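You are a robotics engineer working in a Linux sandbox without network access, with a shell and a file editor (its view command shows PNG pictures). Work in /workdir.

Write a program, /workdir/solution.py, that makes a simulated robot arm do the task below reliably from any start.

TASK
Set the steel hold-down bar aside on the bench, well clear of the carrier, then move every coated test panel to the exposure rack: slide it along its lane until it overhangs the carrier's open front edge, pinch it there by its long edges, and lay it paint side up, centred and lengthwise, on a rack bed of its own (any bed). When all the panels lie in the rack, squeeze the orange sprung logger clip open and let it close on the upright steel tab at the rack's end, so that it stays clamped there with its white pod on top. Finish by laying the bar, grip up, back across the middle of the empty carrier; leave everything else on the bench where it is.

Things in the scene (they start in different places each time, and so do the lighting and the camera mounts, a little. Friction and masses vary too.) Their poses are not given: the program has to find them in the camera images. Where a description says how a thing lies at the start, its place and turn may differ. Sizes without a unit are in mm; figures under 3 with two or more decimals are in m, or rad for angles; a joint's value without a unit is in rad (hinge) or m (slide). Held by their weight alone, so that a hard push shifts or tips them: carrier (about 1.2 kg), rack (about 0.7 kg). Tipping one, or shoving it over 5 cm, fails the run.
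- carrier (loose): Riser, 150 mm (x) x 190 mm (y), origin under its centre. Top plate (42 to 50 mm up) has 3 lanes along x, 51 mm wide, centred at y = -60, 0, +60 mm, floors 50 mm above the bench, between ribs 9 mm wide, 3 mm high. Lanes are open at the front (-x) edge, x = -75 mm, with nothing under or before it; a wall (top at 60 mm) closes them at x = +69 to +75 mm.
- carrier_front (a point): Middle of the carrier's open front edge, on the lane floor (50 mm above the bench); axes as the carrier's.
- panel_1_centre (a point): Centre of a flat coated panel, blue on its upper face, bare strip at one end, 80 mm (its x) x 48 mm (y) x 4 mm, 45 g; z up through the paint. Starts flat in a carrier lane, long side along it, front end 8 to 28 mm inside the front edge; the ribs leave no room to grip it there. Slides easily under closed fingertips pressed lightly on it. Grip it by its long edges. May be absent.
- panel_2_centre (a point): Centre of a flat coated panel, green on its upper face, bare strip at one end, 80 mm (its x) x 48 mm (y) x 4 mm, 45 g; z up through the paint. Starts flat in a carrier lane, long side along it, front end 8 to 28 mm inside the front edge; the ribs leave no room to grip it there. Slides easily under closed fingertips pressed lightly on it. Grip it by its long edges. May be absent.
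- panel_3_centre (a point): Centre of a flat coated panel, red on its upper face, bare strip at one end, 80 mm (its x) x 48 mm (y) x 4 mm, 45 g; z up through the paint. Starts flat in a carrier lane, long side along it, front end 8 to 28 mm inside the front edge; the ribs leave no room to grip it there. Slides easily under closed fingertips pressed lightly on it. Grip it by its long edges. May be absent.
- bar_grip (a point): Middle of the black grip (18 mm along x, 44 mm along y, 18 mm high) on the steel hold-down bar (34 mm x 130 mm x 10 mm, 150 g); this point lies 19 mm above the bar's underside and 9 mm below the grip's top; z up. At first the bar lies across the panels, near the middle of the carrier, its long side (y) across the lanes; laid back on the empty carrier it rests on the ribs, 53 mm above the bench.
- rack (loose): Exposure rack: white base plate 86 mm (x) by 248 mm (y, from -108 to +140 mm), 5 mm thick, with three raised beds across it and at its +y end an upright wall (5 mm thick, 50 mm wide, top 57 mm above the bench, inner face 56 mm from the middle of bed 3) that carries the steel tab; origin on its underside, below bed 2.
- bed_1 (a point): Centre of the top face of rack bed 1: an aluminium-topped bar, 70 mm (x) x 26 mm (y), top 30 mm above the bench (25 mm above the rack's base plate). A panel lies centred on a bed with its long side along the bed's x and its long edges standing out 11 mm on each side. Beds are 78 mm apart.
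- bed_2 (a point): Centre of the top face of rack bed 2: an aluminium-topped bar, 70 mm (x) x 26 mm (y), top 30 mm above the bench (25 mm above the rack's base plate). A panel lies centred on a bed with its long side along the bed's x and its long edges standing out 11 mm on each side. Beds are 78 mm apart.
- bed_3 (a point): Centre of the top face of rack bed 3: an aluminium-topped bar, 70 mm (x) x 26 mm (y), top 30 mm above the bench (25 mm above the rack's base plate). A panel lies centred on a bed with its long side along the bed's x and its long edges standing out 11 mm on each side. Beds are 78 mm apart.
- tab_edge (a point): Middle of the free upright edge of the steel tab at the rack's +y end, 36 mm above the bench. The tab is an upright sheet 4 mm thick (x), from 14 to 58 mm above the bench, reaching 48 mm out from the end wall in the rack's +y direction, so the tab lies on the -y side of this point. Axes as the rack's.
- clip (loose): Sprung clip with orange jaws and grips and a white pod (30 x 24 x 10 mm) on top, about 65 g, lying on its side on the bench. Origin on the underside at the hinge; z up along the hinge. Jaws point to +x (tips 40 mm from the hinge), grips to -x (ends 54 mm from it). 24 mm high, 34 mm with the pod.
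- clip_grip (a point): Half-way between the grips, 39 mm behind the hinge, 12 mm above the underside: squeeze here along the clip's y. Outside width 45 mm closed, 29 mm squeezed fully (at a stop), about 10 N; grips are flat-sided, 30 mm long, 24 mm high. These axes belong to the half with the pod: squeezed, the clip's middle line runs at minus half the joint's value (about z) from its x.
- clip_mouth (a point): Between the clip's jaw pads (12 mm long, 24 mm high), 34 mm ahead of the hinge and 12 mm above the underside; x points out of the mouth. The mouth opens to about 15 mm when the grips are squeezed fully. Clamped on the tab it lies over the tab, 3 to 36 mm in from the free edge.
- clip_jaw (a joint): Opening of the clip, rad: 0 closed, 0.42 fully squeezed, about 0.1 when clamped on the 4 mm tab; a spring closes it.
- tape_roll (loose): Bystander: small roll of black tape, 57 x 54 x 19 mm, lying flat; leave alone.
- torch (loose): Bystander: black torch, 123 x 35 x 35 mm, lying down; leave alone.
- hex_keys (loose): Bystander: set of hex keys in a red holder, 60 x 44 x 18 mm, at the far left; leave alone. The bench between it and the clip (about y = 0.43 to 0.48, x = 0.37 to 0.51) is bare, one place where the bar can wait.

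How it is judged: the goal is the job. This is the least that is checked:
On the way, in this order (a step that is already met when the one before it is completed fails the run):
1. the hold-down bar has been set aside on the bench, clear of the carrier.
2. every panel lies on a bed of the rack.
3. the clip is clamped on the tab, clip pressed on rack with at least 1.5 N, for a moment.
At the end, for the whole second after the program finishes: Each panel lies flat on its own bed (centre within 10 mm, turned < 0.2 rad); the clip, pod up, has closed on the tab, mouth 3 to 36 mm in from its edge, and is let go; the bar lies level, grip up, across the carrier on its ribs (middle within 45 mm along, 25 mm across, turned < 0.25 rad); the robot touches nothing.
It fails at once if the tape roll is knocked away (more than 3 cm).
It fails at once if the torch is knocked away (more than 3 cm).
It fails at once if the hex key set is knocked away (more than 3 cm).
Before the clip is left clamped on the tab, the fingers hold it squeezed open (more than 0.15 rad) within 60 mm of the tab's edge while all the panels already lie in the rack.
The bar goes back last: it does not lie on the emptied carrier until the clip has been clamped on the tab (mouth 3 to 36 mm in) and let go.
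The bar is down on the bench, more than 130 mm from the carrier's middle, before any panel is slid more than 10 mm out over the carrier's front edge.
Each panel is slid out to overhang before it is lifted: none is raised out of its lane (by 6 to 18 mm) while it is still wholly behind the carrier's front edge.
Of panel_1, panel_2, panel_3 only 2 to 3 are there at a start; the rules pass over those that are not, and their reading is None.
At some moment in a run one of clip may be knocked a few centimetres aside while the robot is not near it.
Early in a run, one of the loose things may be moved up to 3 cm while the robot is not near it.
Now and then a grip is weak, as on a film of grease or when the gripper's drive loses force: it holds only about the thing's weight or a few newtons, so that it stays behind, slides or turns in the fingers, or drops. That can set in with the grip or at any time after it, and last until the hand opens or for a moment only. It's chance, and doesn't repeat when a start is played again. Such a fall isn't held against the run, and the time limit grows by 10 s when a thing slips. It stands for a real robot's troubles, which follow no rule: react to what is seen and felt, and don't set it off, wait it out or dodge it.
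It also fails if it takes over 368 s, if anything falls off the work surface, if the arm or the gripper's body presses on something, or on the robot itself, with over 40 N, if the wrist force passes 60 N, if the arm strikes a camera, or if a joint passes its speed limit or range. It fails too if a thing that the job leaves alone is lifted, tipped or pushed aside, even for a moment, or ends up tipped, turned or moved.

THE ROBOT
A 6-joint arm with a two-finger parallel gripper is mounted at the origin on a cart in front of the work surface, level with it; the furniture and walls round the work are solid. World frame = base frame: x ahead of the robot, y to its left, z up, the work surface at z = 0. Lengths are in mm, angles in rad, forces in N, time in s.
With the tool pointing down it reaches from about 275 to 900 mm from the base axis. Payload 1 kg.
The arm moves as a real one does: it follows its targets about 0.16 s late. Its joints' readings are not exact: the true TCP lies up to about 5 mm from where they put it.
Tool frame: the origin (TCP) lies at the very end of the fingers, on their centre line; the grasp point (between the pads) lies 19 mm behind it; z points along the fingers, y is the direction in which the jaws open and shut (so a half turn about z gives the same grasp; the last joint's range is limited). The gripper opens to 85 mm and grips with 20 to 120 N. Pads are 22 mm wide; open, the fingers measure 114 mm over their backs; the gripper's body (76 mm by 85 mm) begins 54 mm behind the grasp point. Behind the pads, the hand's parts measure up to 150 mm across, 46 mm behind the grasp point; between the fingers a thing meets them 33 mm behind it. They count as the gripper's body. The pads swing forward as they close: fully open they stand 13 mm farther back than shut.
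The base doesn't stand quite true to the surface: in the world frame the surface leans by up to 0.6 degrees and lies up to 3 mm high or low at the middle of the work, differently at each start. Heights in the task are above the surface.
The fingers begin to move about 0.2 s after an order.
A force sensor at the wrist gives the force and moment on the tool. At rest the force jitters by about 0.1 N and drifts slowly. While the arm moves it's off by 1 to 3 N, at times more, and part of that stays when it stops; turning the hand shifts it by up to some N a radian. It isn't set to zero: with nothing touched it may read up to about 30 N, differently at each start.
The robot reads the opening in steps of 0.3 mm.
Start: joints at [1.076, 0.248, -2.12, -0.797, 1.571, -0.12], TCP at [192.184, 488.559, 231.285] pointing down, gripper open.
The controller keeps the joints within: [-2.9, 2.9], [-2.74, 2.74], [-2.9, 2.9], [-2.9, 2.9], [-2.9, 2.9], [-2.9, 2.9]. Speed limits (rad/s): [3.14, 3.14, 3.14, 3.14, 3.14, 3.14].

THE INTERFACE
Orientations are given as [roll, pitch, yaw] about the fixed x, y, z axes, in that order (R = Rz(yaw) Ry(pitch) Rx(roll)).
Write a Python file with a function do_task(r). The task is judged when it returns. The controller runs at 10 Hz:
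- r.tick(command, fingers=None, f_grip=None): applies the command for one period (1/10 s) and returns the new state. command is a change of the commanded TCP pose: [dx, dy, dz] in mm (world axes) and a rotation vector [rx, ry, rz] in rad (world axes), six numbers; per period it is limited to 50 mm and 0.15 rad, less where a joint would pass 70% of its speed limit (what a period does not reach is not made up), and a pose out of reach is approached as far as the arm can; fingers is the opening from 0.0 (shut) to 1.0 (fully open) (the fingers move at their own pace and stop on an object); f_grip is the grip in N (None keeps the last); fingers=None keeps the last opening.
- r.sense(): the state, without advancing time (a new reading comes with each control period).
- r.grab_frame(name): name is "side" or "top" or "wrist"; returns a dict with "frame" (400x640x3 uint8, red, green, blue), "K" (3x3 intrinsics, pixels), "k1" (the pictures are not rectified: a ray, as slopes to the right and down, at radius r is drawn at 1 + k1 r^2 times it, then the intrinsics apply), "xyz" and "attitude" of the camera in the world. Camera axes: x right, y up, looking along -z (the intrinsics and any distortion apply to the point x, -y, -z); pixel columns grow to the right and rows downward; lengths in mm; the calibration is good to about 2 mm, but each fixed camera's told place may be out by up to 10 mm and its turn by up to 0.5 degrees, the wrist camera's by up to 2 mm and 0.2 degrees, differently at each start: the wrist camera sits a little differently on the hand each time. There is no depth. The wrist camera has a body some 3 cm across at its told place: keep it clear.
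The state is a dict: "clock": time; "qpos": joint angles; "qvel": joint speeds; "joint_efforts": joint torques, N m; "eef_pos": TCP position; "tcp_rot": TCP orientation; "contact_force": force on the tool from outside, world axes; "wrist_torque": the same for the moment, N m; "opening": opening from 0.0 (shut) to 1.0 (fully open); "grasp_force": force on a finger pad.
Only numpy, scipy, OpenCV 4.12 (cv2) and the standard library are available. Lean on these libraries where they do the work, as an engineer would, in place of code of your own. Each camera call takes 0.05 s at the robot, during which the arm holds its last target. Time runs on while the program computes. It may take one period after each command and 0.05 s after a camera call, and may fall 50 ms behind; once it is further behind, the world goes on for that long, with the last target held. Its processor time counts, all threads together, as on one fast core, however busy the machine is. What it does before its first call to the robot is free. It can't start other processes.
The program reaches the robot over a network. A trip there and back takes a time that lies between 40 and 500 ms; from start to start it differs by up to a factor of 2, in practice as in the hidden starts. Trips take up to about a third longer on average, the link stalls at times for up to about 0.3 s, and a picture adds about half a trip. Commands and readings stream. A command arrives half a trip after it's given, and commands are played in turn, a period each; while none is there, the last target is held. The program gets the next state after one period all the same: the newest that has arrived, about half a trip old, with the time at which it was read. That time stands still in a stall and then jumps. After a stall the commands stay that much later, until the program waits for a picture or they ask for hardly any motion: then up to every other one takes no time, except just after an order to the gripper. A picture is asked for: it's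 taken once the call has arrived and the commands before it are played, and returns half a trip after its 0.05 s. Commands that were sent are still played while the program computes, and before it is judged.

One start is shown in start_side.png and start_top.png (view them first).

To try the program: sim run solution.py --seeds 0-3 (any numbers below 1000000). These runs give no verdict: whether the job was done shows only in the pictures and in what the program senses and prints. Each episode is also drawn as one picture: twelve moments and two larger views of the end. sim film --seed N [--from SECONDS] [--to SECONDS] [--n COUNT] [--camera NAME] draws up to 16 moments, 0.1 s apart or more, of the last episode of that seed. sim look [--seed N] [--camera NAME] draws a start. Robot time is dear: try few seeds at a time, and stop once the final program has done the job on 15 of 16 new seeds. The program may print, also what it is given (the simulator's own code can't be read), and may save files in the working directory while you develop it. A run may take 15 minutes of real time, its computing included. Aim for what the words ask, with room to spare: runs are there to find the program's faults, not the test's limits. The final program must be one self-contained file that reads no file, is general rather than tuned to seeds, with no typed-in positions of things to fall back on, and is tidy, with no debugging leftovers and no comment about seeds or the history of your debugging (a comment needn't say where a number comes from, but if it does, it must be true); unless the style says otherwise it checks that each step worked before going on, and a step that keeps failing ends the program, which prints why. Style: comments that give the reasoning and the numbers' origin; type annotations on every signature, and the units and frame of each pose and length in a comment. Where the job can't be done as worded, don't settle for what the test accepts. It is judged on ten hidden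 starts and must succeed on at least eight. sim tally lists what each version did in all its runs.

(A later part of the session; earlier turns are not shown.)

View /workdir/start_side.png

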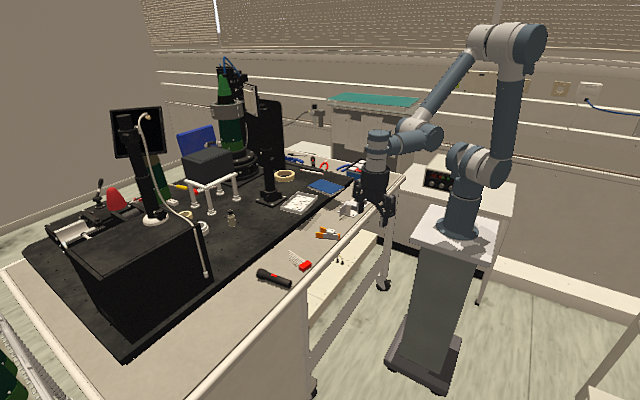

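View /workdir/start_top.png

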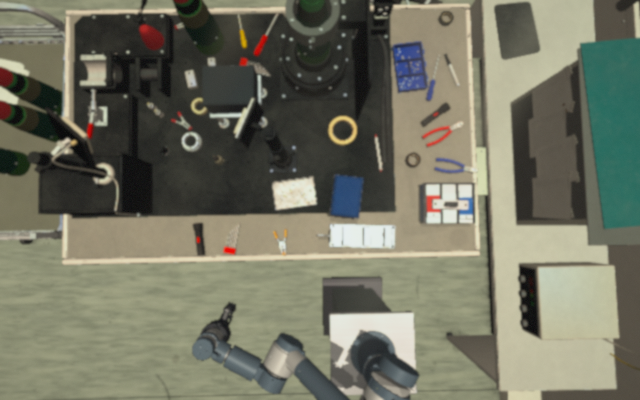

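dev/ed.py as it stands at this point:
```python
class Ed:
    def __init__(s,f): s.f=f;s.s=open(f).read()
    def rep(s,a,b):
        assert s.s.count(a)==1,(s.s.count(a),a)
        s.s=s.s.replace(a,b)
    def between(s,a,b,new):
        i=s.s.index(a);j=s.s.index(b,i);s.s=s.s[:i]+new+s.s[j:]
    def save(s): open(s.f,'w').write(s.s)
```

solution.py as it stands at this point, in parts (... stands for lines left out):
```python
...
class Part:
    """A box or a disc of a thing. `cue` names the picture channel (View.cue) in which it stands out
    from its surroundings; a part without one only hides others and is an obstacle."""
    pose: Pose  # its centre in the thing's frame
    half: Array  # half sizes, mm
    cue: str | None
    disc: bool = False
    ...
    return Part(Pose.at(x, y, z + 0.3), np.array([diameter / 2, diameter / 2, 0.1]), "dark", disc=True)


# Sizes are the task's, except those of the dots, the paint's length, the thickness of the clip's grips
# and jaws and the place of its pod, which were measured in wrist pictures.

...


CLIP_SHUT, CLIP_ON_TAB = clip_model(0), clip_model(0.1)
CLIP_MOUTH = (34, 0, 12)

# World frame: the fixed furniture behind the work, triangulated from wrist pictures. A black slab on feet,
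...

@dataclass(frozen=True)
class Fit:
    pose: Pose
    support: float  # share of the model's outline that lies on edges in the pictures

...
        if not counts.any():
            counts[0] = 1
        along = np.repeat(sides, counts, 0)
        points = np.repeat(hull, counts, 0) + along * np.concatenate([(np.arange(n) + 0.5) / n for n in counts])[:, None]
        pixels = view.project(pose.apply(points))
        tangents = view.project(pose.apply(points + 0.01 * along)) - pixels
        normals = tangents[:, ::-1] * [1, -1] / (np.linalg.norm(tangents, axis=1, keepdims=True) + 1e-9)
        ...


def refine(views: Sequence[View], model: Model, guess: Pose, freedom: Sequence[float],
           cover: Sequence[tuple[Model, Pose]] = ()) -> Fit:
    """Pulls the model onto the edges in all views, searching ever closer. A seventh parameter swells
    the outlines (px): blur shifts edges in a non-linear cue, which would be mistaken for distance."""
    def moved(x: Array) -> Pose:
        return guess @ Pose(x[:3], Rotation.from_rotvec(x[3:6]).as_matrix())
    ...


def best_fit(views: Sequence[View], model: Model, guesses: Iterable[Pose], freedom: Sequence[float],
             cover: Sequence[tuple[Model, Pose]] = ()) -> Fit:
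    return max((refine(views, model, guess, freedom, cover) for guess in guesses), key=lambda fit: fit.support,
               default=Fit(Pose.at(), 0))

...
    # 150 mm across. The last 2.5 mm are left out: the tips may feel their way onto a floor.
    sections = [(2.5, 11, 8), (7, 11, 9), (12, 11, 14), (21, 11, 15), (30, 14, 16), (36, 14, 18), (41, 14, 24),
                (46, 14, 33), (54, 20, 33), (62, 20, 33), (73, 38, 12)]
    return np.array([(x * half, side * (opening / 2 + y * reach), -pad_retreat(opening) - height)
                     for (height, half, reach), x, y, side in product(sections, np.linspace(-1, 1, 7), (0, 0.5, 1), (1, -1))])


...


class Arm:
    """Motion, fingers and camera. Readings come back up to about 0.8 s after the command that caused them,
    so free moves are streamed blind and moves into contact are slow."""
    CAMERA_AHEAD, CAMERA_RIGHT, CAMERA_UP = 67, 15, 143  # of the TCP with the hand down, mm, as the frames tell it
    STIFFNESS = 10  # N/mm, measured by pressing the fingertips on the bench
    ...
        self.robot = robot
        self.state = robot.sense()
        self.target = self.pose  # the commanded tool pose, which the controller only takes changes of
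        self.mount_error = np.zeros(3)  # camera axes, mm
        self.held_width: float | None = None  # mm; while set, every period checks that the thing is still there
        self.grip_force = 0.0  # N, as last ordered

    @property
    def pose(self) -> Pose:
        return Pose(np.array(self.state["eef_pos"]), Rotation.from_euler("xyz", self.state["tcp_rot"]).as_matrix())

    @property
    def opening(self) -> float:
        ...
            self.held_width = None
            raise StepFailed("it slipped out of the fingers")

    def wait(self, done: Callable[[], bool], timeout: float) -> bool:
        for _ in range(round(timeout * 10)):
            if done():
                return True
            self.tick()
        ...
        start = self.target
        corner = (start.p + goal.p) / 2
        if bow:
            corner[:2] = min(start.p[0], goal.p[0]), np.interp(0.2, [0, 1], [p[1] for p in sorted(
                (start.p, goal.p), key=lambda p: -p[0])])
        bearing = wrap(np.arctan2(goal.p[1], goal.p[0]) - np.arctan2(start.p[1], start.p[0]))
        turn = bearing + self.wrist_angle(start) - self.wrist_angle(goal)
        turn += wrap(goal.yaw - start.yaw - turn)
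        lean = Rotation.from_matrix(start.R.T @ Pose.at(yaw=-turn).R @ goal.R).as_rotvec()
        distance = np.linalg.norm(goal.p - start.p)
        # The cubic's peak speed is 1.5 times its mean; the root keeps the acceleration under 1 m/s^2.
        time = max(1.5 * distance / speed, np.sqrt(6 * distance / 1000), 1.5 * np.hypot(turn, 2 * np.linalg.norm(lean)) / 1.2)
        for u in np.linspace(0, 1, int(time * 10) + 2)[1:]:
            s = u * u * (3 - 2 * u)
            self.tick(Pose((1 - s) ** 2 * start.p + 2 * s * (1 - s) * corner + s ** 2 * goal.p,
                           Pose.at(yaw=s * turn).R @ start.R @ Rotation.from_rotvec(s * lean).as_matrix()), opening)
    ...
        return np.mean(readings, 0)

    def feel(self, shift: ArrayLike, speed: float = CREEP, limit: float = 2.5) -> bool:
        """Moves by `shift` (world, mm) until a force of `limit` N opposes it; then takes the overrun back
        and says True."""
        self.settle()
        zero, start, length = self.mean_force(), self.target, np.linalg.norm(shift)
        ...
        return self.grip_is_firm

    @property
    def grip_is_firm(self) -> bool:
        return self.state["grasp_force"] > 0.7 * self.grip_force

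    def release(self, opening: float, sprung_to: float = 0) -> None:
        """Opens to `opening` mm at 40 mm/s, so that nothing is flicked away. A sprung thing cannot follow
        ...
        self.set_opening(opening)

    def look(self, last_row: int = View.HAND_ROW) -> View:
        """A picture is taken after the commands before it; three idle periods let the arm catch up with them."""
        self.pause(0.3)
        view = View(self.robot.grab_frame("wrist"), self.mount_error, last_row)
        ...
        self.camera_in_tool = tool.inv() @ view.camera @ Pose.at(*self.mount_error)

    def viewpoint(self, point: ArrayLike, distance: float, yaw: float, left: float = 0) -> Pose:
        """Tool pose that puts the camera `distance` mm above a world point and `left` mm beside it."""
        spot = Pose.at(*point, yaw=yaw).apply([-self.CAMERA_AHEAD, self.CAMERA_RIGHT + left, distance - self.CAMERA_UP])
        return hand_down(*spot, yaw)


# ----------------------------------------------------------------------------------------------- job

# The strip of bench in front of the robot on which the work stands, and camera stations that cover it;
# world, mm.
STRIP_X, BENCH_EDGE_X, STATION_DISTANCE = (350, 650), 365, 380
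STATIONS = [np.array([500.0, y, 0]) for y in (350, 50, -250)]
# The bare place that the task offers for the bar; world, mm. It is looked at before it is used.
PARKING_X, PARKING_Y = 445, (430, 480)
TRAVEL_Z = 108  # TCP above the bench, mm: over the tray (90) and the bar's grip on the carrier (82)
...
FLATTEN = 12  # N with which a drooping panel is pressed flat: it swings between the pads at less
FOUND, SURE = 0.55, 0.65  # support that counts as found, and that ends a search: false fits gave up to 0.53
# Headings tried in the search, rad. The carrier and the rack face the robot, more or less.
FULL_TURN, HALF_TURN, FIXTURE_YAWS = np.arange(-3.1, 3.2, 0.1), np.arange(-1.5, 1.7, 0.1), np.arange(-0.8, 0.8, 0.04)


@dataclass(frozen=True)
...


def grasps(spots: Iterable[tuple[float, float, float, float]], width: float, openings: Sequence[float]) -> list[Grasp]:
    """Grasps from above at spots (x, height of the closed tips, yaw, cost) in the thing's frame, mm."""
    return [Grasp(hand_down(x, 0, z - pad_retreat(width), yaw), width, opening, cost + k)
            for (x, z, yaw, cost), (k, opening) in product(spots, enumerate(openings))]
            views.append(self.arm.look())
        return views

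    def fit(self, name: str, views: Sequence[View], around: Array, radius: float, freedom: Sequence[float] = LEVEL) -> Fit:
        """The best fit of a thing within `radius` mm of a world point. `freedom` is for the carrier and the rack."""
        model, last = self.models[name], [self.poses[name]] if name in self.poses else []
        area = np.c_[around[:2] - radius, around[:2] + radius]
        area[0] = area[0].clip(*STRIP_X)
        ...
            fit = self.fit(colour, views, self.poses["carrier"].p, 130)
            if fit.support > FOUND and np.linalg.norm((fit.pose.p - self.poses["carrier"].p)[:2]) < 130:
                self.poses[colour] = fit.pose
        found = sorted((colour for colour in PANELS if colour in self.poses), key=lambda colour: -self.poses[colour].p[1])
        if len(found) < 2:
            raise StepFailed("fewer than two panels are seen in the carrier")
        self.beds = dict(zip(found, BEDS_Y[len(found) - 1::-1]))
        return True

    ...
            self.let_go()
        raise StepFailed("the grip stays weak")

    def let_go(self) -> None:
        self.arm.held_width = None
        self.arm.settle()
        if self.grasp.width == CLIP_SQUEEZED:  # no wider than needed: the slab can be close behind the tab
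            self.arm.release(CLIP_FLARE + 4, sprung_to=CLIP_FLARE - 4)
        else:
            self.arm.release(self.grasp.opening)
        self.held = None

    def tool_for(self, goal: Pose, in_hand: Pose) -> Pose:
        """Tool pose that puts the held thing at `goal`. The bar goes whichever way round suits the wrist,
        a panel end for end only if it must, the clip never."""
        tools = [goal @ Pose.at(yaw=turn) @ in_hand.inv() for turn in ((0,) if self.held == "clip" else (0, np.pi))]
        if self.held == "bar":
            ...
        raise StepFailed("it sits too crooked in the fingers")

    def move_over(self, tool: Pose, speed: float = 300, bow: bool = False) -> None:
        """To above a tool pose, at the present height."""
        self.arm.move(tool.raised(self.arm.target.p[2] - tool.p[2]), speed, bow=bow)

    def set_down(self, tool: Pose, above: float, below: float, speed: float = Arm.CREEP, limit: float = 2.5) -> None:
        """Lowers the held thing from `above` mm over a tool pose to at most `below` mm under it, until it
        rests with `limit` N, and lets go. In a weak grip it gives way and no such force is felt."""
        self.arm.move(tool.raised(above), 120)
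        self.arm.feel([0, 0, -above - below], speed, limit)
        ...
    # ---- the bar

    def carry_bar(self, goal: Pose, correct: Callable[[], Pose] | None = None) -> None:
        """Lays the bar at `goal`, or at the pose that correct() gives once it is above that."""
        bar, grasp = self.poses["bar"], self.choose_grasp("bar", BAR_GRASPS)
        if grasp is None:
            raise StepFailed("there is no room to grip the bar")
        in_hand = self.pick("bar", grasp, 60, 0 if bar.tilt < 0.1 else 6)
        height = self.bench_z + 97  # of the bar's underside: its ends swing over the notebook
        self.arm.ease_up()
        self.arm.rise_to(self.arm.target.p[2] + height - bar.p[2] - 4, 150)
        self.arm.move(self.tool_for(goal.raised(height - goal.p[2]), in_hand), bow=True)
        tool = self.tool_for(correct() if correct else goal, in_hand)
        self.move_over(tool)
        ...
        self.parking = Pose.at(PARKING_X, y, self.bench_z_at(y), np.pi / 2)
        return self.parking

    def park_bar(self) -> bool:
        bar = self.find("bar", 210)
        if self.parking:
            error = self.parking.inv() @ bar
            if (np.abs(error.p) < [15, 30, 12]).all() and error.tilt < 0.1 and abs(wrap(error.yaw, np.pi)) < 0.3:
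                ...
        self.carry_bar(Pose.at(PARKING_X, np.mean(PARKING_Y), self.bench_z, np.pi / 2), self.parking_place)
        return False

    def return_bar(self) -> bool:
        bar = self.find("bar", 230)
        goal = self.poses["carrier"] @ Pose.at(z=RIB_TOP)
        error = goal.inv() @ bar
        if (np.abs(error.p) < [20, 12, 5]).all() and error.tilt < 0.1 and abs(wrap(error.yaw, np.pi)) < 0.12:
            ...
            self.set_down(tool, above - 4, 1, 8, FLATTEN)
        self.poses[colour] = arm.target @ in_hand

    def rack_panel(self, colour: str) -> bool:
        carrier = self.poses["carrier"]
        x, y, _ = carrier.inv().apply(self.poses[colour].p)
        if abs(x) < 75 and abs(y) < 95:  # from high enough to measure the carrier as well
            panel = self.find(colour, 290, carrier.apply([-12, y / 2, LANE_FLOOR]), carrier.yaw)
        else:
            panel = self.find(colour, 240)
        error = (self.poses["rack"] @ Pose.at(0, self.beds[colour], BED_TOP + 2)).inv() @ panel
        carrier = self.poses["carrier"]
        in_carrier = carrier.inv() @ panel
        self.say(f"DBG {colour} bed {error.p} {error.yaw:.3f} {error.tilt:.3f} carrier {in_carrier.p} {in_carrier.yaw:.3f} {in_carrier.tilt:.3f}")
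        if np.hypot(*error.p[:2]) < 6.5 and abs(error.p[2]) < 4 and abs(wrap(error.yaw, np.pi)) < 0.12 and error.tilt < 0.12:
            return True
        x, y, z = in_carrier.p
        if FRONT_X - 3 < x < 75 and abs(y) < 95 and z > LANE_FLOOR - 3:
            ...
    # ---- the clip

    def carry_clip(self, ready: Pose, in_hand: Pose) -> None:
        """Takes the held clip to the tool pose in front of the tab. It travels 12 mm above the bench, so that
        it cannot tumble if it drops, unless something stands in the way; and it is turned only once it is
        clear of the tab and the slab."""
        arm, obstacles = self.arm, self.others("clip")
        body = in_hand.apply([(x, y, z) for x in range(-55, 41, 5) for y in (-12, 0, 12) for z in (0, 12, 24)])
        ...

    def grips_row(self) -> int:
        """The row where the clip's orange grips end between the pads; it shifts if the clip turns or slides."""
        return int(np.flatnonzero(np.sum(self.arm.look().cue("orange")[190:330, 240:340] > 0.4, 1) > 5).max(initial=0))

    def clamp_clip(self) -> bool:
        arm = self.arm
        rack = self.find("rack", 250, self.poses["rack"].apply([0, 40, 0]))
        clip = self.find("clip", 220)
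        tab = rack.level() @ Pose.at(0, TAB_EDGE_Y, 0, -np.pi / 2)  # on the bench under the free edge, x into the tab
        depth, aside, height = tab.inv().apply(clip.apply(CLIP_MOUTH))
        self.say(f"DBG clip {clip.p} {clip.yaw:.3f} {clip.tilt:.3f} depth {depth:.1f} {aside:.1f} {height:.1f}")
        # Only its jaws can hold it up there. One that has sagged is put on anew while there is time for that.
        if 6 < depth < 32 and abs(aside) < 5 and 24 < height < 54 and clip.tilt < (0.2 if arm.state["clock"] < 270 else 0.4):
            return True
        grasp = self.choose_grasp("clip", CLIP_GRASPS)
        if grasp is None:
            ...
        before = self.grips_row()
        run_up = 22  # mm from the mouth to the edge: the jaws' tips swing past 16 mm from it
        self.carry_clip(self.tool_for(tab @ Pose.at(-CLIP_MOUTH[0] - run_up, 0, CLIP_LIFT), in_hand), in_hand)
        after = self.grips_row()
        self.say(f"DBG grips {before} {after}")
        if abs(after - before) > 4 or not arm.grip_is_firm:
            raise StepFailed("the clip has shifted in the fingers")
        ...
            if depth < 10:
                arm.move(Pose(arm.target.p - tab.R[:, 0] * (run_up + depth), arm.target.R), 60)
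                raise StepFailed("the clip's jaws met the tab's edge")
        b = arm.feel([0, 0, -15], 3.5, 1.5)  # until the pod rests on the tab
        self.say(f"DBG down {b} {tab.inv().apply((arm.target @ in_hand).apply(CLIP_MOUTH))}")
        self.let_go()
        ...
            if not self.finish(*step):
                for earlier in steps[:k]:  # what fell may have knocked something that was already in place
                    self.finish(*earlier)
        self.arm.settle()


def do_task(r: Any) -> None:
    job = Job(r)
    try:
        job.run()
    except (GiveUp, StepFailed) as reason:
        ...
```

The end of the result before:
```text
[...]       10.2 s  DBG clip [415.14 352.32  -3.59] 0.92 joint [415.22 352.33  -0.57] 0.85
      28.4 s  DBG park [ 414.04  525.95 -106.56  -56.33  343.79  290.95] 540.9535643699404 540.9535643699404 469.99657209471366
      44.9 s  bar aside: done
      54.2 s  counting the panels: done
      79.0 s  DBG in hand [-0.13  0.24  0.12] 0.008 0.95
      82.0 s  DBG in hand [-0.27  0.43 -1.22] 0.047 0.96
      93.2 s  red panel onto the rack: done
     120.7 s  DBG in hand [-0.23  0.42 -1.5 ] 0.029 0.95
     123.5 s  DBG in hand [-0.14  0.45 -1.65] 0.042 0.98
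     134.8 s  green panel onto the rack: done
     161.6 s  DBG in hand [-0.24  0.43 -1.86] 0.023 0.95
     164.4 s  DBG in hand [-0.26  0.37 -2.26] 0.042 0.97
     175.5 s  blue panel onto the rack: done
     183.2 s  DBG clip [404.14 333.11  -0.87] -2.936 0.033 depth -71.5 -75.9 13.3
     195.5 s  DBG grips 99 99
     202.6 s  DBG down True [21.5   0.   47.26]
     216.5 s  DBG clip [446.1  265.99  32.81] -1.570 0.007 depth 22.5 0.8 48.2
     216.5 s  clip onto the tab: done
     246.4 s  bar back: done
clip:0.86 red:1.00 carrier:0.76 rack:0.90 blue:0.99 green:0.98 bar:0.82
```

```bash
cd /workdir; sim film --seed 14 --from 256.8 --to 263 --n 12 --camera wrist; sed -n '/INJECT clip/,/DBG grips/p' dev/out_14.txt
```

```text
picture: /workdir/pics/part_7_14.png
     178.2 s  INJECT clip 14 at [455.   315.61  40.12]
     178.7 s  clip onto the tab: it slipped out of the fingers
     199.8 s     fit#43 rack [458.74  33.57  -3.15] yaw -0.010 tilt 0.000 sup 0.99
     203.6 s     fit#45 clip [459.94 277.08  -3.18] yaw -1.582 tilt 0.014 sup 0.87
     203.6 s  DBG clip [459.94 277.08  -3.18] -1.582 0.014 depth -22.4 -1.4 11.5
     214.7 s  DBG grips 103 103
```

View /workdir/pics/part_7_14.png

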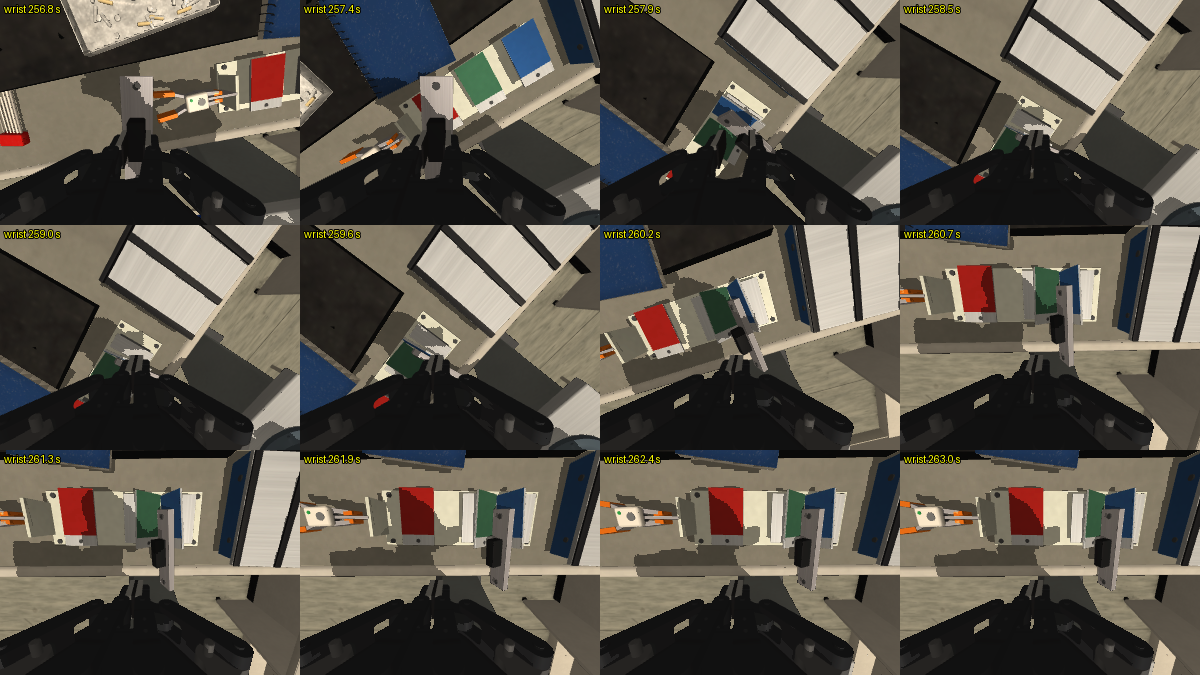

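```bash
cd /workdir/dev; python3 - <<'E'
import pickle,numpy as np,os
for s in (1,2,4,5,6,7,8,9,10,11,12,13,14,15,16,17):
    if not os.path.exists(f'log_{s}.pkl'): continue
    T=pickle.load(open(f'log_{s}.pkl','rb'))['ticks']
    t=np.array([x[2]['clock'] for x in T]);F=np.array([x[2]['grasp_force'] for x in T]);o=np.array([x[2]['opening']*85 for x in T])
    cmd=1;c=[]
    for x in T:
        if x[1] is not None: cmd=x[1]
        c.append(cmd)
    hold=(np.array(c)==0)&(o>10)&(F>0.01)
    idx=np.flatnonzero(np.diff(np.r_[0,hold,0])).reshape(-1,2)
    out=[]
    for a,b in idx:
        f=F[a:b]
        if b-a<2: continue
        weak=f<15
        txt=f"{t[a]:.0f}s/{(b-a)/10:.1f}s w{o[b-1]:.0f}"
        if weak[1:].any(): k=np.flatnonzero(weak);txt+=f" WEAK {k[0]}-{k[-1]} F={np.median(f[weak]):.1f}"
        out.append(txt)
    print(s,' | '.join(out))
E
```

```text
1 21s/16.8s w16 | 73s/10.2s w47 | 111s/0.5s w48 WEAK 3-4 F=1.5 | 113s/7.6s w46 | 149s/10.2s w46 | 177s/8.9s w26 WEAK 0-4 F=4.6 | 208s/8.3s w26 WEAK 0-2 F=5.2 | 238s/9.3s w26 WEAK 0-3 F=4.8 | 269s/8.9s w26 WEAK 0-4 F=5.1 | 311s/15.1s w16
2 27s/13.2s w26 WEAK 0-5 F=4.9 | 62s/10.1s w27 WEAK 0-3 F=4.9 | 93s/14.1s w27 WEAK 0-3 F=4.9
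4 21s/8.1s w17 | 64s/0.5s w48 WEAK 3-4 F=1.5 | 73s/9.1s w47 | 111s/8.7s w47 | 137s/7.3s w26 WEAK 0-3 F=4.8 | 167s/9.0s w16
5 21s/15.9s w16 | 74s/10.3s w46 | 114s/10.0s w46 | 165s/11.8s w26 WEAK 0-4 F=4.6 | 208s/0.5s w18 WEAK 3-4 F=9.1 | 211s/13.2s w17
6 22s/12.5s w16 | 73s/9.9s w46 | 115s/0.5s w48 WEAK 0-4 F=3.7 | 117s/9.7s w46 | 159s/9.6s w46 | 189s/12.3s w26 WEAK 0-5 F=4.6 | 225s/15.1s w16
7 21s/1.1s w17 | 24s/14.0s w16 | 74s/9.2s w46 | 111s/8.8s w46 | 148s/8.2s w46 WEAK 9-13 F=2.6 | 166s/9.0s w46 | 201s/12.2s w26 WEAK 0-3 F=4.8 | 235s/15.2s w16
8 26s/14.3s w26 WEAK 0-4 F=5.1 | 62s/10.1s w27 WEAK 0-3 F=4.9 | 93s/15.9s w26 WEAK 0-3 F=4.9
9 21s/15.5s w16 | 73s/9.8s w46 | 112s/10.2s w46 | 142s/13.1s w26 WEAK 0-4 F=4.6 | 178s/15.0s w16
10 21s/16.1s w16 | 72s/2.3s w47
11 21s/15.3s w16 | 72s/2.7s w46 | 102s/6.3s w45 | 122s/7.7s w45 | 144s/10.1s w46
12 22s/15.9s w16 WEAK 25-25 F=10.9 | 74s/1.2s w46 | 92s/10.7s w46 | 133s/2.2s w46 | 150s/10.4s w46 | 204s/12.5s w26 WEAK 0-4 F=4.6 | 247s/13.4s w16
13 21s/15.5s w16 | 72s/9.4s w46 | 111s/9.5s w46 | 148s/9.4s w46 | 177s/12.8s w26 WEAK 0-4 F=5.1 | 211s/14.2s w16
15 21s/14.7s w16 WEAK 7-11 F=10.9 | 71s/0.4s w47 WEAK 3-3 F=9.4 | 73s/9.7s w46 | 112s/9.9s w46 | 140s/12.5s w27 WEAK 0-3 F=4.9 | 174s/14.6s w16
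16 23s/15.3s w16 | 78s/9.1s w46 | 118s/6.6s w46 | 146s/14.3s w26 WEAK 0-4 F=4.6 | 184s/15.3s w16
17 22s/16.3s w16 | 77s/10.0s w46 | 118s/9.9s w46 | 159s/9.7s w46 | 189s/12.3s w26 WEAK 0-4 F=4.6 | 224s/15.3s w16
```

```bash
cd /workdir/dev; cp part1.py part1_dbg.py; cp part2.py part2_dbg.py; cat > e3.py <<'E'
from ed import Ed
import re
e=Ed('part2.py')
e.s=''.join(l for l in e.s.splitlines(True) if 'DBG' not in l)
e.rep("b = arm.feel([0, 0, -15]","arm.feel([0, 0, -15]")
e.rep('''        height = self.bench_z + 97  # of the bar's underside: its ends swing over the notebook
        self.arm.ease_up()
        self.arm.rise_to(self.arm.target.p[2] + height - bar.p[2] - 4, 150)
''','''        gripped = self.arm.target
        height = self.bench_z + 97  # of the bar's underside, world, mm: its ends swing over the notebook
        self.arm.ease_up()
        self.arm.rise_to(gripped.p[2] + height - bar.p[2], 150)
        if not self.arm.grip_is_firm:  # dropped on the way, it would knock the panels off their beds
            self.set_down(gripped, 19, 9, 4)
            raise StepFailed("the bar did not come up firmly held")
''')
e.rep('''        """Lays the bar at `goal`, or at the pose that correct() gives once it is above that."""''',
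'''        """Lays the bar at `goal` (world), or at the pose that correct() gives once it is above that."""''')
# comments on frames and units
e.rep('''    def pose(self) -> Pose:
''','''    def pose(self) -> Pose:
        """The tool's as last read, world."""
''')
e.rep('''        """mm"""''','''        """Between the pads, mm."""''')
e.rep('''    """Motion, fingers and camera. Readings come back up to about 0.8 s after the command that caused them,
    so free moves are streamed blind and moves into contact are slow."""''','''    """Motion, fingers and camera; tool poses are in the world. Readings come back up to about 0.8 s after the
    command that caused them, so free moves are streamed blind and moves into contact are slow."""''')
e.rep('''        self.mount_error = np.zeros(3)  # camera axes, mm
''','''        self.mount_error = np.zeros(3)  # the camera's true place less its told one, camera axes, mm
        self.camera_in_tool = Pose.at()  # both are set by calibrate_camera
''')
e.rep('''    def wait(self, done: Callable[[], bool], timeout: float) -> bool:
''','''    def wait(self, done: Callable[[], bool], timeout: float) -> bool:
        """Holds still until done() or for `timeout` s, and says whether it came true."""
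''')
e.rep('''        """Moves by `shift` (world, mm) until a force of `limit` N opposes it; then takes the overrun back
        and says True."""''','''        """Moves by `shift` (world, mm) at `speed` mm/s until a force of `limit` N opposes it; then takes the
        overrun back and says True."""''')
e.rep('''    def grip_is_firm(self) -> bool:
''','''    def grip_is_firm(self) -> bool:
        """A sound grip reads about the ordered force; weak ones read a fifth of it or less."""
''')
e.rep('''        """A picture is taken after the commands before it; three idle periods let the arm catch up with them."""''',
'''        """A picture, used down to `last_row`. It is taken after the commands before it; three idle periods
        let the arm catch up with them."""''')
e.rep('''        """Tool pose that puts the camera `distance` mm above a world point and `left` mm beside it."""
        spot = Pose.at(*point, yaw=yaw).apply([-self.CAMERA_AHEAD, self.CAMERA_RIGHT + left, distance - self.CAMERA_UP])
        return hand_down(*spot, yaw)''','''        """Tool pose that puts the camera `distance` mm above a world point and `left` mm beside it."""
        offset = [-self.CAMERA_AHEAD, self.CAMERA_RIGHT + left, distance - self.CAMERA_UP]
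        return hand_down(*Pose.at(*point, yaw=yaw).apply(offset), yaw)''')
e.rep('''    return np.array([(x * half, side * (opening / 2 + y * reach), -pad_retreat(opening) - height)
                     for (height, half, reach), x, y, side in product(sections, np.linspace(-1, 1, 7), (0, 0.5, 1), (1, -1))])''',
'''    grid = product(sections, np.linspace(-1, 1, 7), (0, 0.5, 1), (1, -1))
    return np.array([(x * half, side * (opening / 2 + y * reach), -pad_retreat(opening) - height)
                     for (height, half, reach), x, y, side in grid])''')
e.rep('''            corner[:2] = min(start.p[0], goal.p[0]), np.interp(0.2, [0, 1], [p[1] for p in sorted(
                (start.p, goal.p), key=lambda p: -p[0])])
''','''            near, far = sorted((start.p, goal.p), key=lambda p: p[0])
            corner[:2] = near[0], 0.8 * far[1] + 0.2 * near[1]
''')
e.rep('''        time = max(1.5 * distance / speed, np.sqrt(6 * distance / 1000), 1.5 * np.hypot(turn, 2 * np.linalg.norm(lean)) / 1.2)
''','''        time = max(1.5 * distance / speed, np.sqrt(6 * distance / 1000),
                   1.5 * np.hypot(turn, 2 * np.linalg.norm(lean)) / 1.2)
''')
e.rep('''FULL_TURN, HALF_TURN, FIXTURE_YAWS = np.arange(-3.1, 3.2, 0.1), np.arange(-1.5, 1.7, 0.1), np.arange(-0.8, 0.8, 0.04)
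''','''FULL_TURN, HALF_TURN = np.arange(-3.1, 3.2, 0.1), np.arange(-1.5, 1.7, 0.1)
FIXTURE_YAWS = np.arange(-0.8, 0.8, 0.04)
''')
e.rep('''# The strip of bench in front of the robot on which the work stands, and camera stations that cover it;
# world, mm.
STRIP_X, BENCH_EDGE_X, STATION_DISTANCE = (350, 650), 365, 380
STATIONS = [np.array([500.0, y, 0]) for y in (350, 50, -250)]
''','''# The strip of bench in front of the robot on which the work stands, its front rail, and points from above
# which the camera covers all of it; world, mm.
STRIP_X, BENCH_EDGE_X = (350, 650), 365
STATIONS, STATION_DISTANCE = [np.array([500.0, y, 0]) for y in (350, 50, -250)], 380
''')
e.rep('''    """Grasps from above at spots (x, height of the closed tips, yaw, cost) in the thing's frame, mm."""''',
'''    """Grasps from above at spots (x, height of the closed tips, yaw, cost) in the thing's frame, on a thing
    `width` across, with each of the openings, of which the first is preferred; mm."""''')
e.rep('''        self.beds = dict(zip(found, BEDS_Y[len(found) - 1::-1]))''','''        self.beds = dict(zip(found, BEDS_Y[len(found) - 1::-1]))''')
e.rep('''        found = sorted((colour for colour in PANELS if colour in self.poses), key=lambda colour: -self.poses[colour].p[1])
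''','''        found = sorted(PANELS.keys() & self.poses.keys(), key=lambda colour: -self.poses[colour].p[1])
''')
e.rep('''    def fit(self, name: str, views: Sequence[View], around: Array, radius: float, freedom: Sequence[float] = LEVEL) -> Fit:
''','''    def fit(self, name: str, views: Sequence[View], around: Array, radius: float,
            freedom: Sequence[float] = LEVEL) -> Fit:
''')
e.rep('''    def let_go(self) -> None:
''','''    def let_go(self) -> None:
        """Opens the fingers where they are."""
''')
e.rep('''        """Tool pose that puts the held thing at `goal`. The bar goes whichever way round suits the wrist,
        a panel end for end only if it must, the clip never."""''','''        """Tool pose that puts the held thing (`in_hand`: its pose in the tool frame) at `goal`, world. The bar
        goes whichever way round suits the wrist, a panel end for end only if it must, the clip never."""''')
e.rep('''        """To above a tool pose, at the present height."""''','''        """To above a tool pose (world), at the present height; speed in mm/s."""''')
e.rep('''        """Lowers the held thing from `above` mm over a tool pose to at most `below` mm under it, until it
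        rests with `limit` N, and lets go. In a weak grip it gives way and no such force is felt."""''',
'''        """Lowers the held thing at `speed` mm/s from `above` mm over a tool pose (world) to at most `below` mm
        under it, until it rests with `limit` N, and lets go. In a weak grip it gives way and no such force
        is felt, so it is the next look that tells whether it lies well."""''')
e.rep('''    def park_bar(self) -> bool:
''','''    def park_bar(self) -> bool:
        """Done when the bar lies level at its parking place, within 15 mm across and 30 mm along itself."""
''')
e.rep('''    def return_bar(self) -> bool:
''','''    def return_bar(self) -> bool:
        """Done when the bar lies on the ribs within about half of what the task allows."""
''')
e.rep('''    def rack_panel(self, colour: str) -> bool:
        carrier = self.poses["carrier"]
        x, y, _ = carrier.inv().apply(self.poses[colour].p)
''','''    def rack_panel(self, colour: str) -> bool:
        """Done when the panel lies on its bed within two thirds of what the task allows. In the carrier it is
        slid out and then pinched; anywhere else it has fallen, and is picked up as it lies."""
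        carrier = self.poses["carrier"]
        x, y, _ = carrier.inv().apply(self.poses[colour].p)  # carrier's frame, mm
''')
e.rep('''        if np.hypot(*error.p[:2]) < 6.5 and abs(error.p[2]) < 4 and abs(wrap(error.yaw, np.pi)) < 0.12 and error.tilt < 0.12:
''','''        if np.hypot(*error.p[:2]) < 6.5 and abs(error.p[2]) < 4 and max(abs(wrap(error.yaw, np.pi)), error.tilt) < 0.12:
''')
e.rep('''        """Takes the held clip to the tool pose in front of the tab. It travels 12 mm above the bench, so that
        it cannot tumble if it drops, unless something stands in the way; and it is turned only once it is
        clear of the tab and the slab."""''','''        """Takes the held clip (`in_hand`: its pose in the tool frame) to the tool pose `ready` in front of the
        tab, world. It travels 12 mm above the bench, so that it cannot tumble if it drops, unless something
        stands in the way; and it is turned only once it is clear of the tab and the slab."""''')
e.rep('''        return int(np.flatnonzero(np.sum(self.arm.look().cue("orange")[190:330, 240:340] > 0.4, 1) > 5).max(initial=0))
''','''        between_pads = self.arm.look().cue("orange")[190:330, 240:340]
        return int(np.flatnonzero(np.sum(between_pads > 0.4, 1) > 5).max(initial=0))
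''')
e.rep('''    def clamp_clip(self) -> bool:
''','''    def clamp_clip(self) -> bool:
        """Done when the clip, let go, is seen to stay up on the tab with its mouth well within the task's range."""
''')
e.rep('''        depth, aside, height = tab.inv().apply(clip.apply(CLIP_MOUTH))
''','''        depth, aside, height = tab.inv().apply(clip.apply(CLIP_MOUTH))  # of the mouth in that frame, mm
''')
e.rep('''        if 6 < depth < 32 and abs(aside) < 5 and 24 < height < 54 and clip.tilt < (0.2 if arm.state["clock"] < 270 else 0.4):
''','''        sag = 0.2 if arm.state["clock"] < 270 else 0.4
        if 6 < depth < 32 and abs(aside) < 5 and 24 < height < 54 and clip.tilt < sag:
''')
e.rep('''        after = self.grips_row()
        if abs(after - before) > 4 or''','''        if abs(self.grips_row() - before) > 4 or''')
e.rep('''        self.arm.settle()


def do_task(r: Any) -> None:
''','''        self.arm.settle()
        self.say("the job is done")


def do_task(r: Any) -> None:
    """Does the job with the robot `r`, or prints why it cannot."""
''')
e.save()
e=Ed('part1.py')
e.rep("CLIP_MOUTH = (34, 0, 12)","CLIP_MOUTH = (34, 0, 12)  # clip frame, mm")
e.rep('''        points = np.repeat(hull, counts, 0) + along * np.concatenate([(np.arange(n) + 0.5) / n for n in counts])[:, None]
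''','''        shares = np.concatenate([(np.arange(n) + 0.5) / n for n in counts])
        points = np.repeat(hull, counts, 0) + along * shares[:, None]
''')
e.rep('''             cover: Sequence[tuple[Model, Pose]] = ()) -> Fit:
    return max(''','''             cover: Sequence[tuple[Model, Pose]] = ()) -> Fit:
    """The best supported of the refined guesses."""
    return max(''')
e.rep('''    """Pulls the model onto the edges in all views, searching ever closer. A seventh parameter swells
    the outlines (px): blur shifts edges in a non-linear cue, which would be mistaken for distance."""''',
'''    """Pulls the model from a guess (world) onto the edges in all views, searching ever closer; `cover` holds
    other things that may hide it. A seventh parameter swells the outlines (px): blur shifts edges in a
    non-linear cue, which would be mistaken for distance."""''')
e.rep('''    pose: Pose
    support''','''    pose: Pose  # world
    support''')
e.rep("# Sizes are the task's, except","# All in mm. Sizes are the task's, except")
e.save()
E
python3 e3.py; cd ..; cat dev/part1.py dev/part2.py > solution.py; awk 'length>120{print FILENAME":"FNR": "length": "$0}' solution.py; python3 -m pyflakes solution.py 2>&1 | head; python3 - <<'E'
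import ast,re
src=open('/workdir/solution.py').read();t=ast.parse(src)
for n in ast.walk(t):
    if isinstance(n,ast.FunctionDef):
        if n.returns is None or any(a.annotation is None and a.arg!='self' for a in n.args.args): print('anno',n.name)
        if len(re.findall(r'\b'+n.name+r'\b',src))<2 and not n.name.startswith('__'): print('unused',n.name)
for w in set(re.findall(r'\b[A-Z][A-Z_]{2,}\b',src)):
    if len(re.findall(r'\b'+w+r'\b',src))<2: print('once',w)
E
sed -n '/^# -.* job/,$p' solution.py | sed -n 1,215p
```

```text
solution.py:1027: 121:             swung = [tool @ in_hand @ pivot @ Pose.at(pitch=pitch) @ pivot.inv() for pitch in np.arange(-0.6, 1.5, 0.15)]
unused do_task
once CHAIN_APPROX_NONE
once BORDER_REPLICATE
once RETR_EXTERNAL
once LINE_AA
once TM_CCORR
once SOLVEPNP_IPPE
once INTER_LINEAR
# ----------------------------------------------------------------------------------------------- job

# The strip of bench in front of the robot on which the work stands, its front rail, and points from above
# which the camera covers all of it; world, mm.
STRIP_X, BENCH_EDGE_X = (350, 650), 365
STATIONS, STATION_DISTANCE = [np.array([500.0, y, 0]) for y in (350, 50, -250)], 380
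# The bare place that the task offers for the bar; world, mm. It is looked at before it is used.
PARKING_X, PARKING_Y = 445, (430, 480)
TRAVEL_Z = 108  # TCP above the bench, mm: over the tray (90) and the bar's grip on the carrier (82)

OVERHANG = 32  # mm of a panel beyond the edge: room for the 22 mm pads, its centre of mass still 8 mm inside
PRESS = 6  # N on a panel to slide it
# The jaws' friction alone often lets the clip's tail sag to the bench. So it goes on high and deep enough
# for the front of its pod to rest on the tab's top edge, which keeps it level, its mouth 46 mm up.
CLIP_DEPTH = 21.5  # mm of the mouth past the free edge: the pod overlaps from 17, the hinge meets the edge at 25
CLIP_LIFT = 42  # mm of the clip's underside above the bench on the way in: the pod passes 8 mm over the tab
FLATTEN = 12  # N with which a drooping panel is pressed flat: it swings between the pads at less
FOUND, SURE = 0.55, 0.65  # support that counts as found, and that ends a search: false fits gave up to 0.53
# Headings tried in the search, rad. The carrier and the rack face the robot, more or less.
FULL_TURN, HALF_TURN = np.arange(-3.1, 3.2, 0.1), np.arange(-1.5, 1.7, 0.1)
FIXTURE_YAWS = np.arange(-0.8, 0.8, 0.04)


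@dataclass(frozen=True)
class Grasp:
    tool: Pose  # in the thing's frame
    width: float  # of the thing between the pads, mm
    opening: float  # on the way in, mm
    cost: float  # lowest is best


def grasps(spots: Iterable[tuple[float, float, float, float]], width: float, openings: Sequence[float]) -> list[Grasp]:
    """Grasps from above at spots (x, height of the closed tips, yaw, cost) in the thing's frame, on a thing
    `width` across, with each of the openings, of which the first is preferred; mm."""
    return [Grasp(hand_down(x, 0, z - pad_retreat(width), yaw), width, opening, cost + k)
            for (x, z, yaw, cost), (k, opening) in product(spots, enumerate(openings))]


# The bar is best held across the grip's 18 mm: broad faces, and the camera sees one half of the bar.
BAR_GRASPS = (grasps([(0, 13, np.pi / 2, 0), (0, 13, -np.pi / 2, 0), (0, 18, np.pi / 2, 4)], 18, (44, 32, 26))
              + grasps([(0, 13, 0, 3), (0, 13, np.pi, 3)], 44, (66, 54)))
CLIP_FLARE, CLIP_SQUEEZED = 51, 27  # mm across the ends of its grips when shut, and as the fingers read them squeezed
# Held from behind, camera over the grips: the clip starts with its mouth towards the robot, and the
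# last joint cannot turn the hand round to that side.
CLIP_GRASPS = grasps([(-39, z, yaw, z / 3) for z in (2, 7) for yaw in (np.pi, 0)], CLIP_SQUEEZED, (66, 59))
# A panel that has fallen is pinched wherever there is room, the nearer its middle and the deeper the better.
FALLEN_PANEL_GRASPS = grasps([(x, z, yaw, abs(x + 6) / 8 + (z + 10) / 4 + 3 * yaw) for x in range(-36, 37, 6)
                             for z in (-10, -5, -1) for yaw in (0, np.pi)], 48, (62, 55))


class Job:
    """Each step looks at its thing and returns True if that is where it belongs. If not, it does the next
    thing towards that and returns False, so the next call is both the check and the retry."""

    def __init__(self, robot: Any) -> None:
        self.arm = Arm(robot)
        self.models: dict[str, Model] = {"carrier": CARRIER, "rack": RACK, "bar": BAR, "clip": CLIP_SHUT, **PANELS}
        self.poses: dict[str, Pose] = {}  # last known, world
        self.beds: dict[str, float] = {}  # panel's colour -> its bed's y in the rack's frame, mm
        self.held: str | None = None  # what the fingers have closed on,
        self.grasp: Grasp | None = None  # how,
        self.lifted = False  # and whether it has left its support
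        self.keys_y = np.inf  # world y at which the hex keys' holder begins, mm
        self.parking: Pose | None = None  # where the bar is to wait, world

    def say(self, text: str) -> None:
        print(f"{self.arm.state['clock']:6.1f} s  {text}")

    # ---- looking

    @property
    def bench_z(self) -> float:
        """World height of the bench at the rack, mm; elsewhere it differs by up to about 6 mm."""
        return self.poses["rack"].p[2] if "rack" in self.poses else 0.0

    def bench_z_at(self, y: float) -> float:
        """World height of the bench at world y, mm, along the line through the rack's and the carrier's.
        The slope is kept within the 0.6 degrees by which the surface may lean."""
        rack, carrier = self.poses["rack"].p, self.poses["carrier"].p
        return rack[2] + (y - rack[1]) * np.clip((carrier[2] - rack[2]) / (carrier[1] - rack[1]), -0.011, 0.011)

    def others(self, *names: str) -> list[tuple[Model, Pose]]:
        """The furniture and all known things but the named ones."""
        return [(FURNITURE, Pose.at().raised(self.bench_z))] + [
            (self.models[name], pose) for name, pose in self.poses.items() if name not in names]

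    def travel(self, goal: Pose, opening: float | None = None) -> None:
        """To a tool pose (or as much higher as it takes) over everything, with the hand empty; opening in mm."""
        height = self.bench_z + TRAVEL_Z
        if self.arm.target.p[2] < height - 30:
            self.arm.ease_up()
        self.arm.rise_to(height)
        self.arm.move(goal.raised(max(height - goal.p[2], 0)), opening=opening)

    def look_at(self, point: Array, distance: float, yaw: float = 0, baseline: float = 70) -> list[View]:
        """A stereo pair (or one view, for baseline 0) from `distance` mm above a world point."""
        stops = [self.arm.viewpoint(point, distance, yaw, left) for left in {-baseline / 2, baseline / 2}]
        views = []
        for stop in sorted(stops, key=lambda pose: np.linalg.norm(pose.p - self.arm.target.p)):
            self.travel(stop)
            views.append(self.arm.look())
        return views

    def fit(self, name: str, views: Sequence[View], around: Array, radius: float,
            freedom: Sequence[float] = LEVEL) -> Fit:
        """The best fit of a thing within `radius` mm of a world point. `freedom` is for the carrier and the rack."""
        model, last = self.models[name], [self.poses[name]] if name in self.poses else []
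        area = np.c_[around[:2] - radius, around[:2] + radius]
        area[0] = area[0].clip(*STRIP_X)
        if name in PANELS:
            # No panel gets beyond the tab; the red things there are the keys' holder and the torch's switch.
            guesses = [guess for view in views for guess in paint_guesses(view, name)
                       if guess.p[1] < self.poses["rack"].p[1] + TAB_EDGE_Y + 50]
            return best_fit(views, model, guesses + last, ANYHOW)
        if name in ("carrier", "rack"):
            # In a wide search the bench's rail and long shadows can outscore the true place.
            guesses = template_guesses(views[0], model, last[0].p[2] if last else self.bench_z, FIXTURE_YAWS, area,
                                       2 if radius < 100 else 7)
            cover = self.others("carrier", "rack", "clip")
            return best_fit(views, model, guesses + [pose.level() for pose in last], freedom, cover)
        # The bar and the clip may lie on the bench, on the rack or on the carrier; the last height comes first.
        heights = [pose.p[2] for pose in last]
        heights += [z for z in self.bench_z + np.array([0, BED_TOP, RIB_TOP]) if not last or abs(z - heights[0]) > 8]
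        best = Fit(Pose.at(), 0)
        for z in heights:
            guesses = template_guesses(views[0], model, z, HALF_TURN if name == "bar" else FULL_TURN, area)
            for shape in (CLIP_SHUT, CLIP_ON_TAB) if name == "clip" else (model,):
                fit = best_fit(views, shape, guesses + last, ANYHOW)
                if fit.support > best.support and fit.pose.p[2] > self.bench_z - 15:
                    best = fit
            if best.support > SURE:
                break
        return best

    def find(self, name: str, distance: float, centre: Array | None = None, yaw: float = 0) -> Pose:
        """Measures a thing from `distance` mm above where it should be (or above `centre`, world, mm), and
        the carrier and the rack too if they are close by. If it is not there, the strip is searched."""
        point = self.poses[name].p if centre is None else centre
        stations = sorted(STATIONS, key=lambda station: abs(station[1] - point[1]))
        for _ in range(len(STATIONS) + 2):
            views = self.look_at(point, distance, yaw)
            for fixture in ("carrier", "rack"):
                if fixture != name and np.linalg.norm((self.poses[fixture].p - point)[:2]) < 110:
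                    fit = self.fit(fixture, views, self.poses[fixture].p, 45, SAME_HEIGHT)
                    if fit.support > FOUND:
                        self.poses[fixture] = fit.pose
            fit = self.fit(name, views, point, 75)
            if fit.support < SURE:
                fit = max(fit, self.fit(name, views, point, 160), key=lambda each: each.support)
            if fit.support > FOUND and np.linalg.norm((fit.pose.p - point)[:2]) < 75:
                self.poses[name] = fit.pose
                return fit.pose
            while fit.support < FOUND:
                if not stations:
                    raise StepFailed(f"cannot find the {name}")
                station = stations.pop(0)
                fit = self.fit(name, self.look_at(station, STATION_DISTANCE, baseline=0), station, 220)
            self.poses[name], point, yaw = fit.pose, fit.pose.p, 0
        raise StepFailed(f"cannot measure the {name}")

    def coloured_ys(self, view: View, cue: str, threshold: float) -> Array:
        """World y (mm) of the lines across the strip, beyond the rack, on which a low thing shows that colour."""
        xs, ys = np.arange(BENCH_EDGE_X, 530.0), np.arange(self.poses["rack"].p[1] + 140, 640)
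        pixels = view.project(np.stack(np.broadcast_arrays(xs[:, None], ys, self.bench_z + 18), -1))
        return ys[np.sum((view.sample(cue, pixels) > threshold) & view.shows(pixels), 0) > 3]

    def survey(self) -> None:
        """Finds the rack, the carrier and the clip on the way along the strip. The bar starts on the carrier."""
        self.arm.calibrate_camera()
        self.arm.move(self.arm.viewpoint(STATIONS[0], STATION_DISTANCE, 0))
        self.arm.resync()
        views = [self.look_at(station, STATION_DISTANCE, baseline=0)[0] for station in STATIONS]
        for name in ("rack", "carrier", "clip"):
            fit = Fit(Pose.at(), 0)
            for view, station in zip(views, STATIONS):
                if fit.support < 0.75:
                    fit = max(fit, self.fit(name, [view], station, 190), key=lambda each: each.support)
            for station in STATIONS:  # from a little aside, the arm's shadow falls elsewhere
                if fit.support < FOUND:
                    station = station + [-30, -90, 0]
                    fit = self.fit(name, self.look_at(station, STATION_DISTANCE, baseline=0), station, 220)
            if fit.support < FOUND:
                raise GiveUp(f"cannot find the {name}")
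            # All views together fix the height, unless the thing was moved between them.
            joint = refine(views, self.models[name], fit.pose, LEVEL)
            self.poses[name] = (joint if joint.support > 0.8 * fit.support else fit).pose
        self.poses["bar"] = self.poses["carrier"] @ Pose.at(z=LANE_FLOOR + 4)
        self.keys_y = self.coloured_ys(views[0], "red patch", 1).min(initial=np.inf)

    def find_panels(self) -> bool:
        """Sees which panels are there and gives each a bed. The lane nearest the rack goes first, to the
        farthest bed that is needed, so that no panel is carried over another."""
        self.find("rack", 250)
        views = self.look_at(self.poses["carrier"].apply([-12, 0, LANE_FLOOR]), 290, self.poses["carrier"].yaw)
        for colour in PANELS:
            fit = self.fit(colour, views, self.poses["carrier"].p, 130)
            if fit.support > FOUND and np.linalg.norm((fit.pose.p - self.poses["carrier"].p)[:2]) < 130:
                self.poses[colour] = fit.pose
        found = sorted(PANELS.keys() & self.poses.keys(), key=lambda colour: -self.poses[colour].p[1])
        if len(found) < 2:
            raise StepFailed("fewer than two panels are seen in the carrier")
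        self.beds = dict(zip(found, BEDS_Y[len(found) - 1::-1]))
        return True

    # ---- handling

    def choose_grasp(self, name: str, options: Iterable[Grasp]) -> Grasp | None:
        """The best grasp for which the hand has room on its way down, or None. On a thing that lies askew
        the hand leans with it, wholly, partly or not at all."""
        thing, obstacles, rated = self.poses[name], self.others(name), []
        righting = np.cross(thing.R[:, 2], [0, 0, 1]) / np.sinc(thing.tilt / np.pi)  # rotation vector
        for grasp, upright in product(options, (1,) if thing.tilt < 0.1 else (0, 0.5, 1)):
            tool = thing @ grasp.tool
            tool = Pose(tool.p, Rotation.from_rotvec(righting * upright).as_matrix() @ tool.R)
            in_hand = tool.inv() @ thing
```

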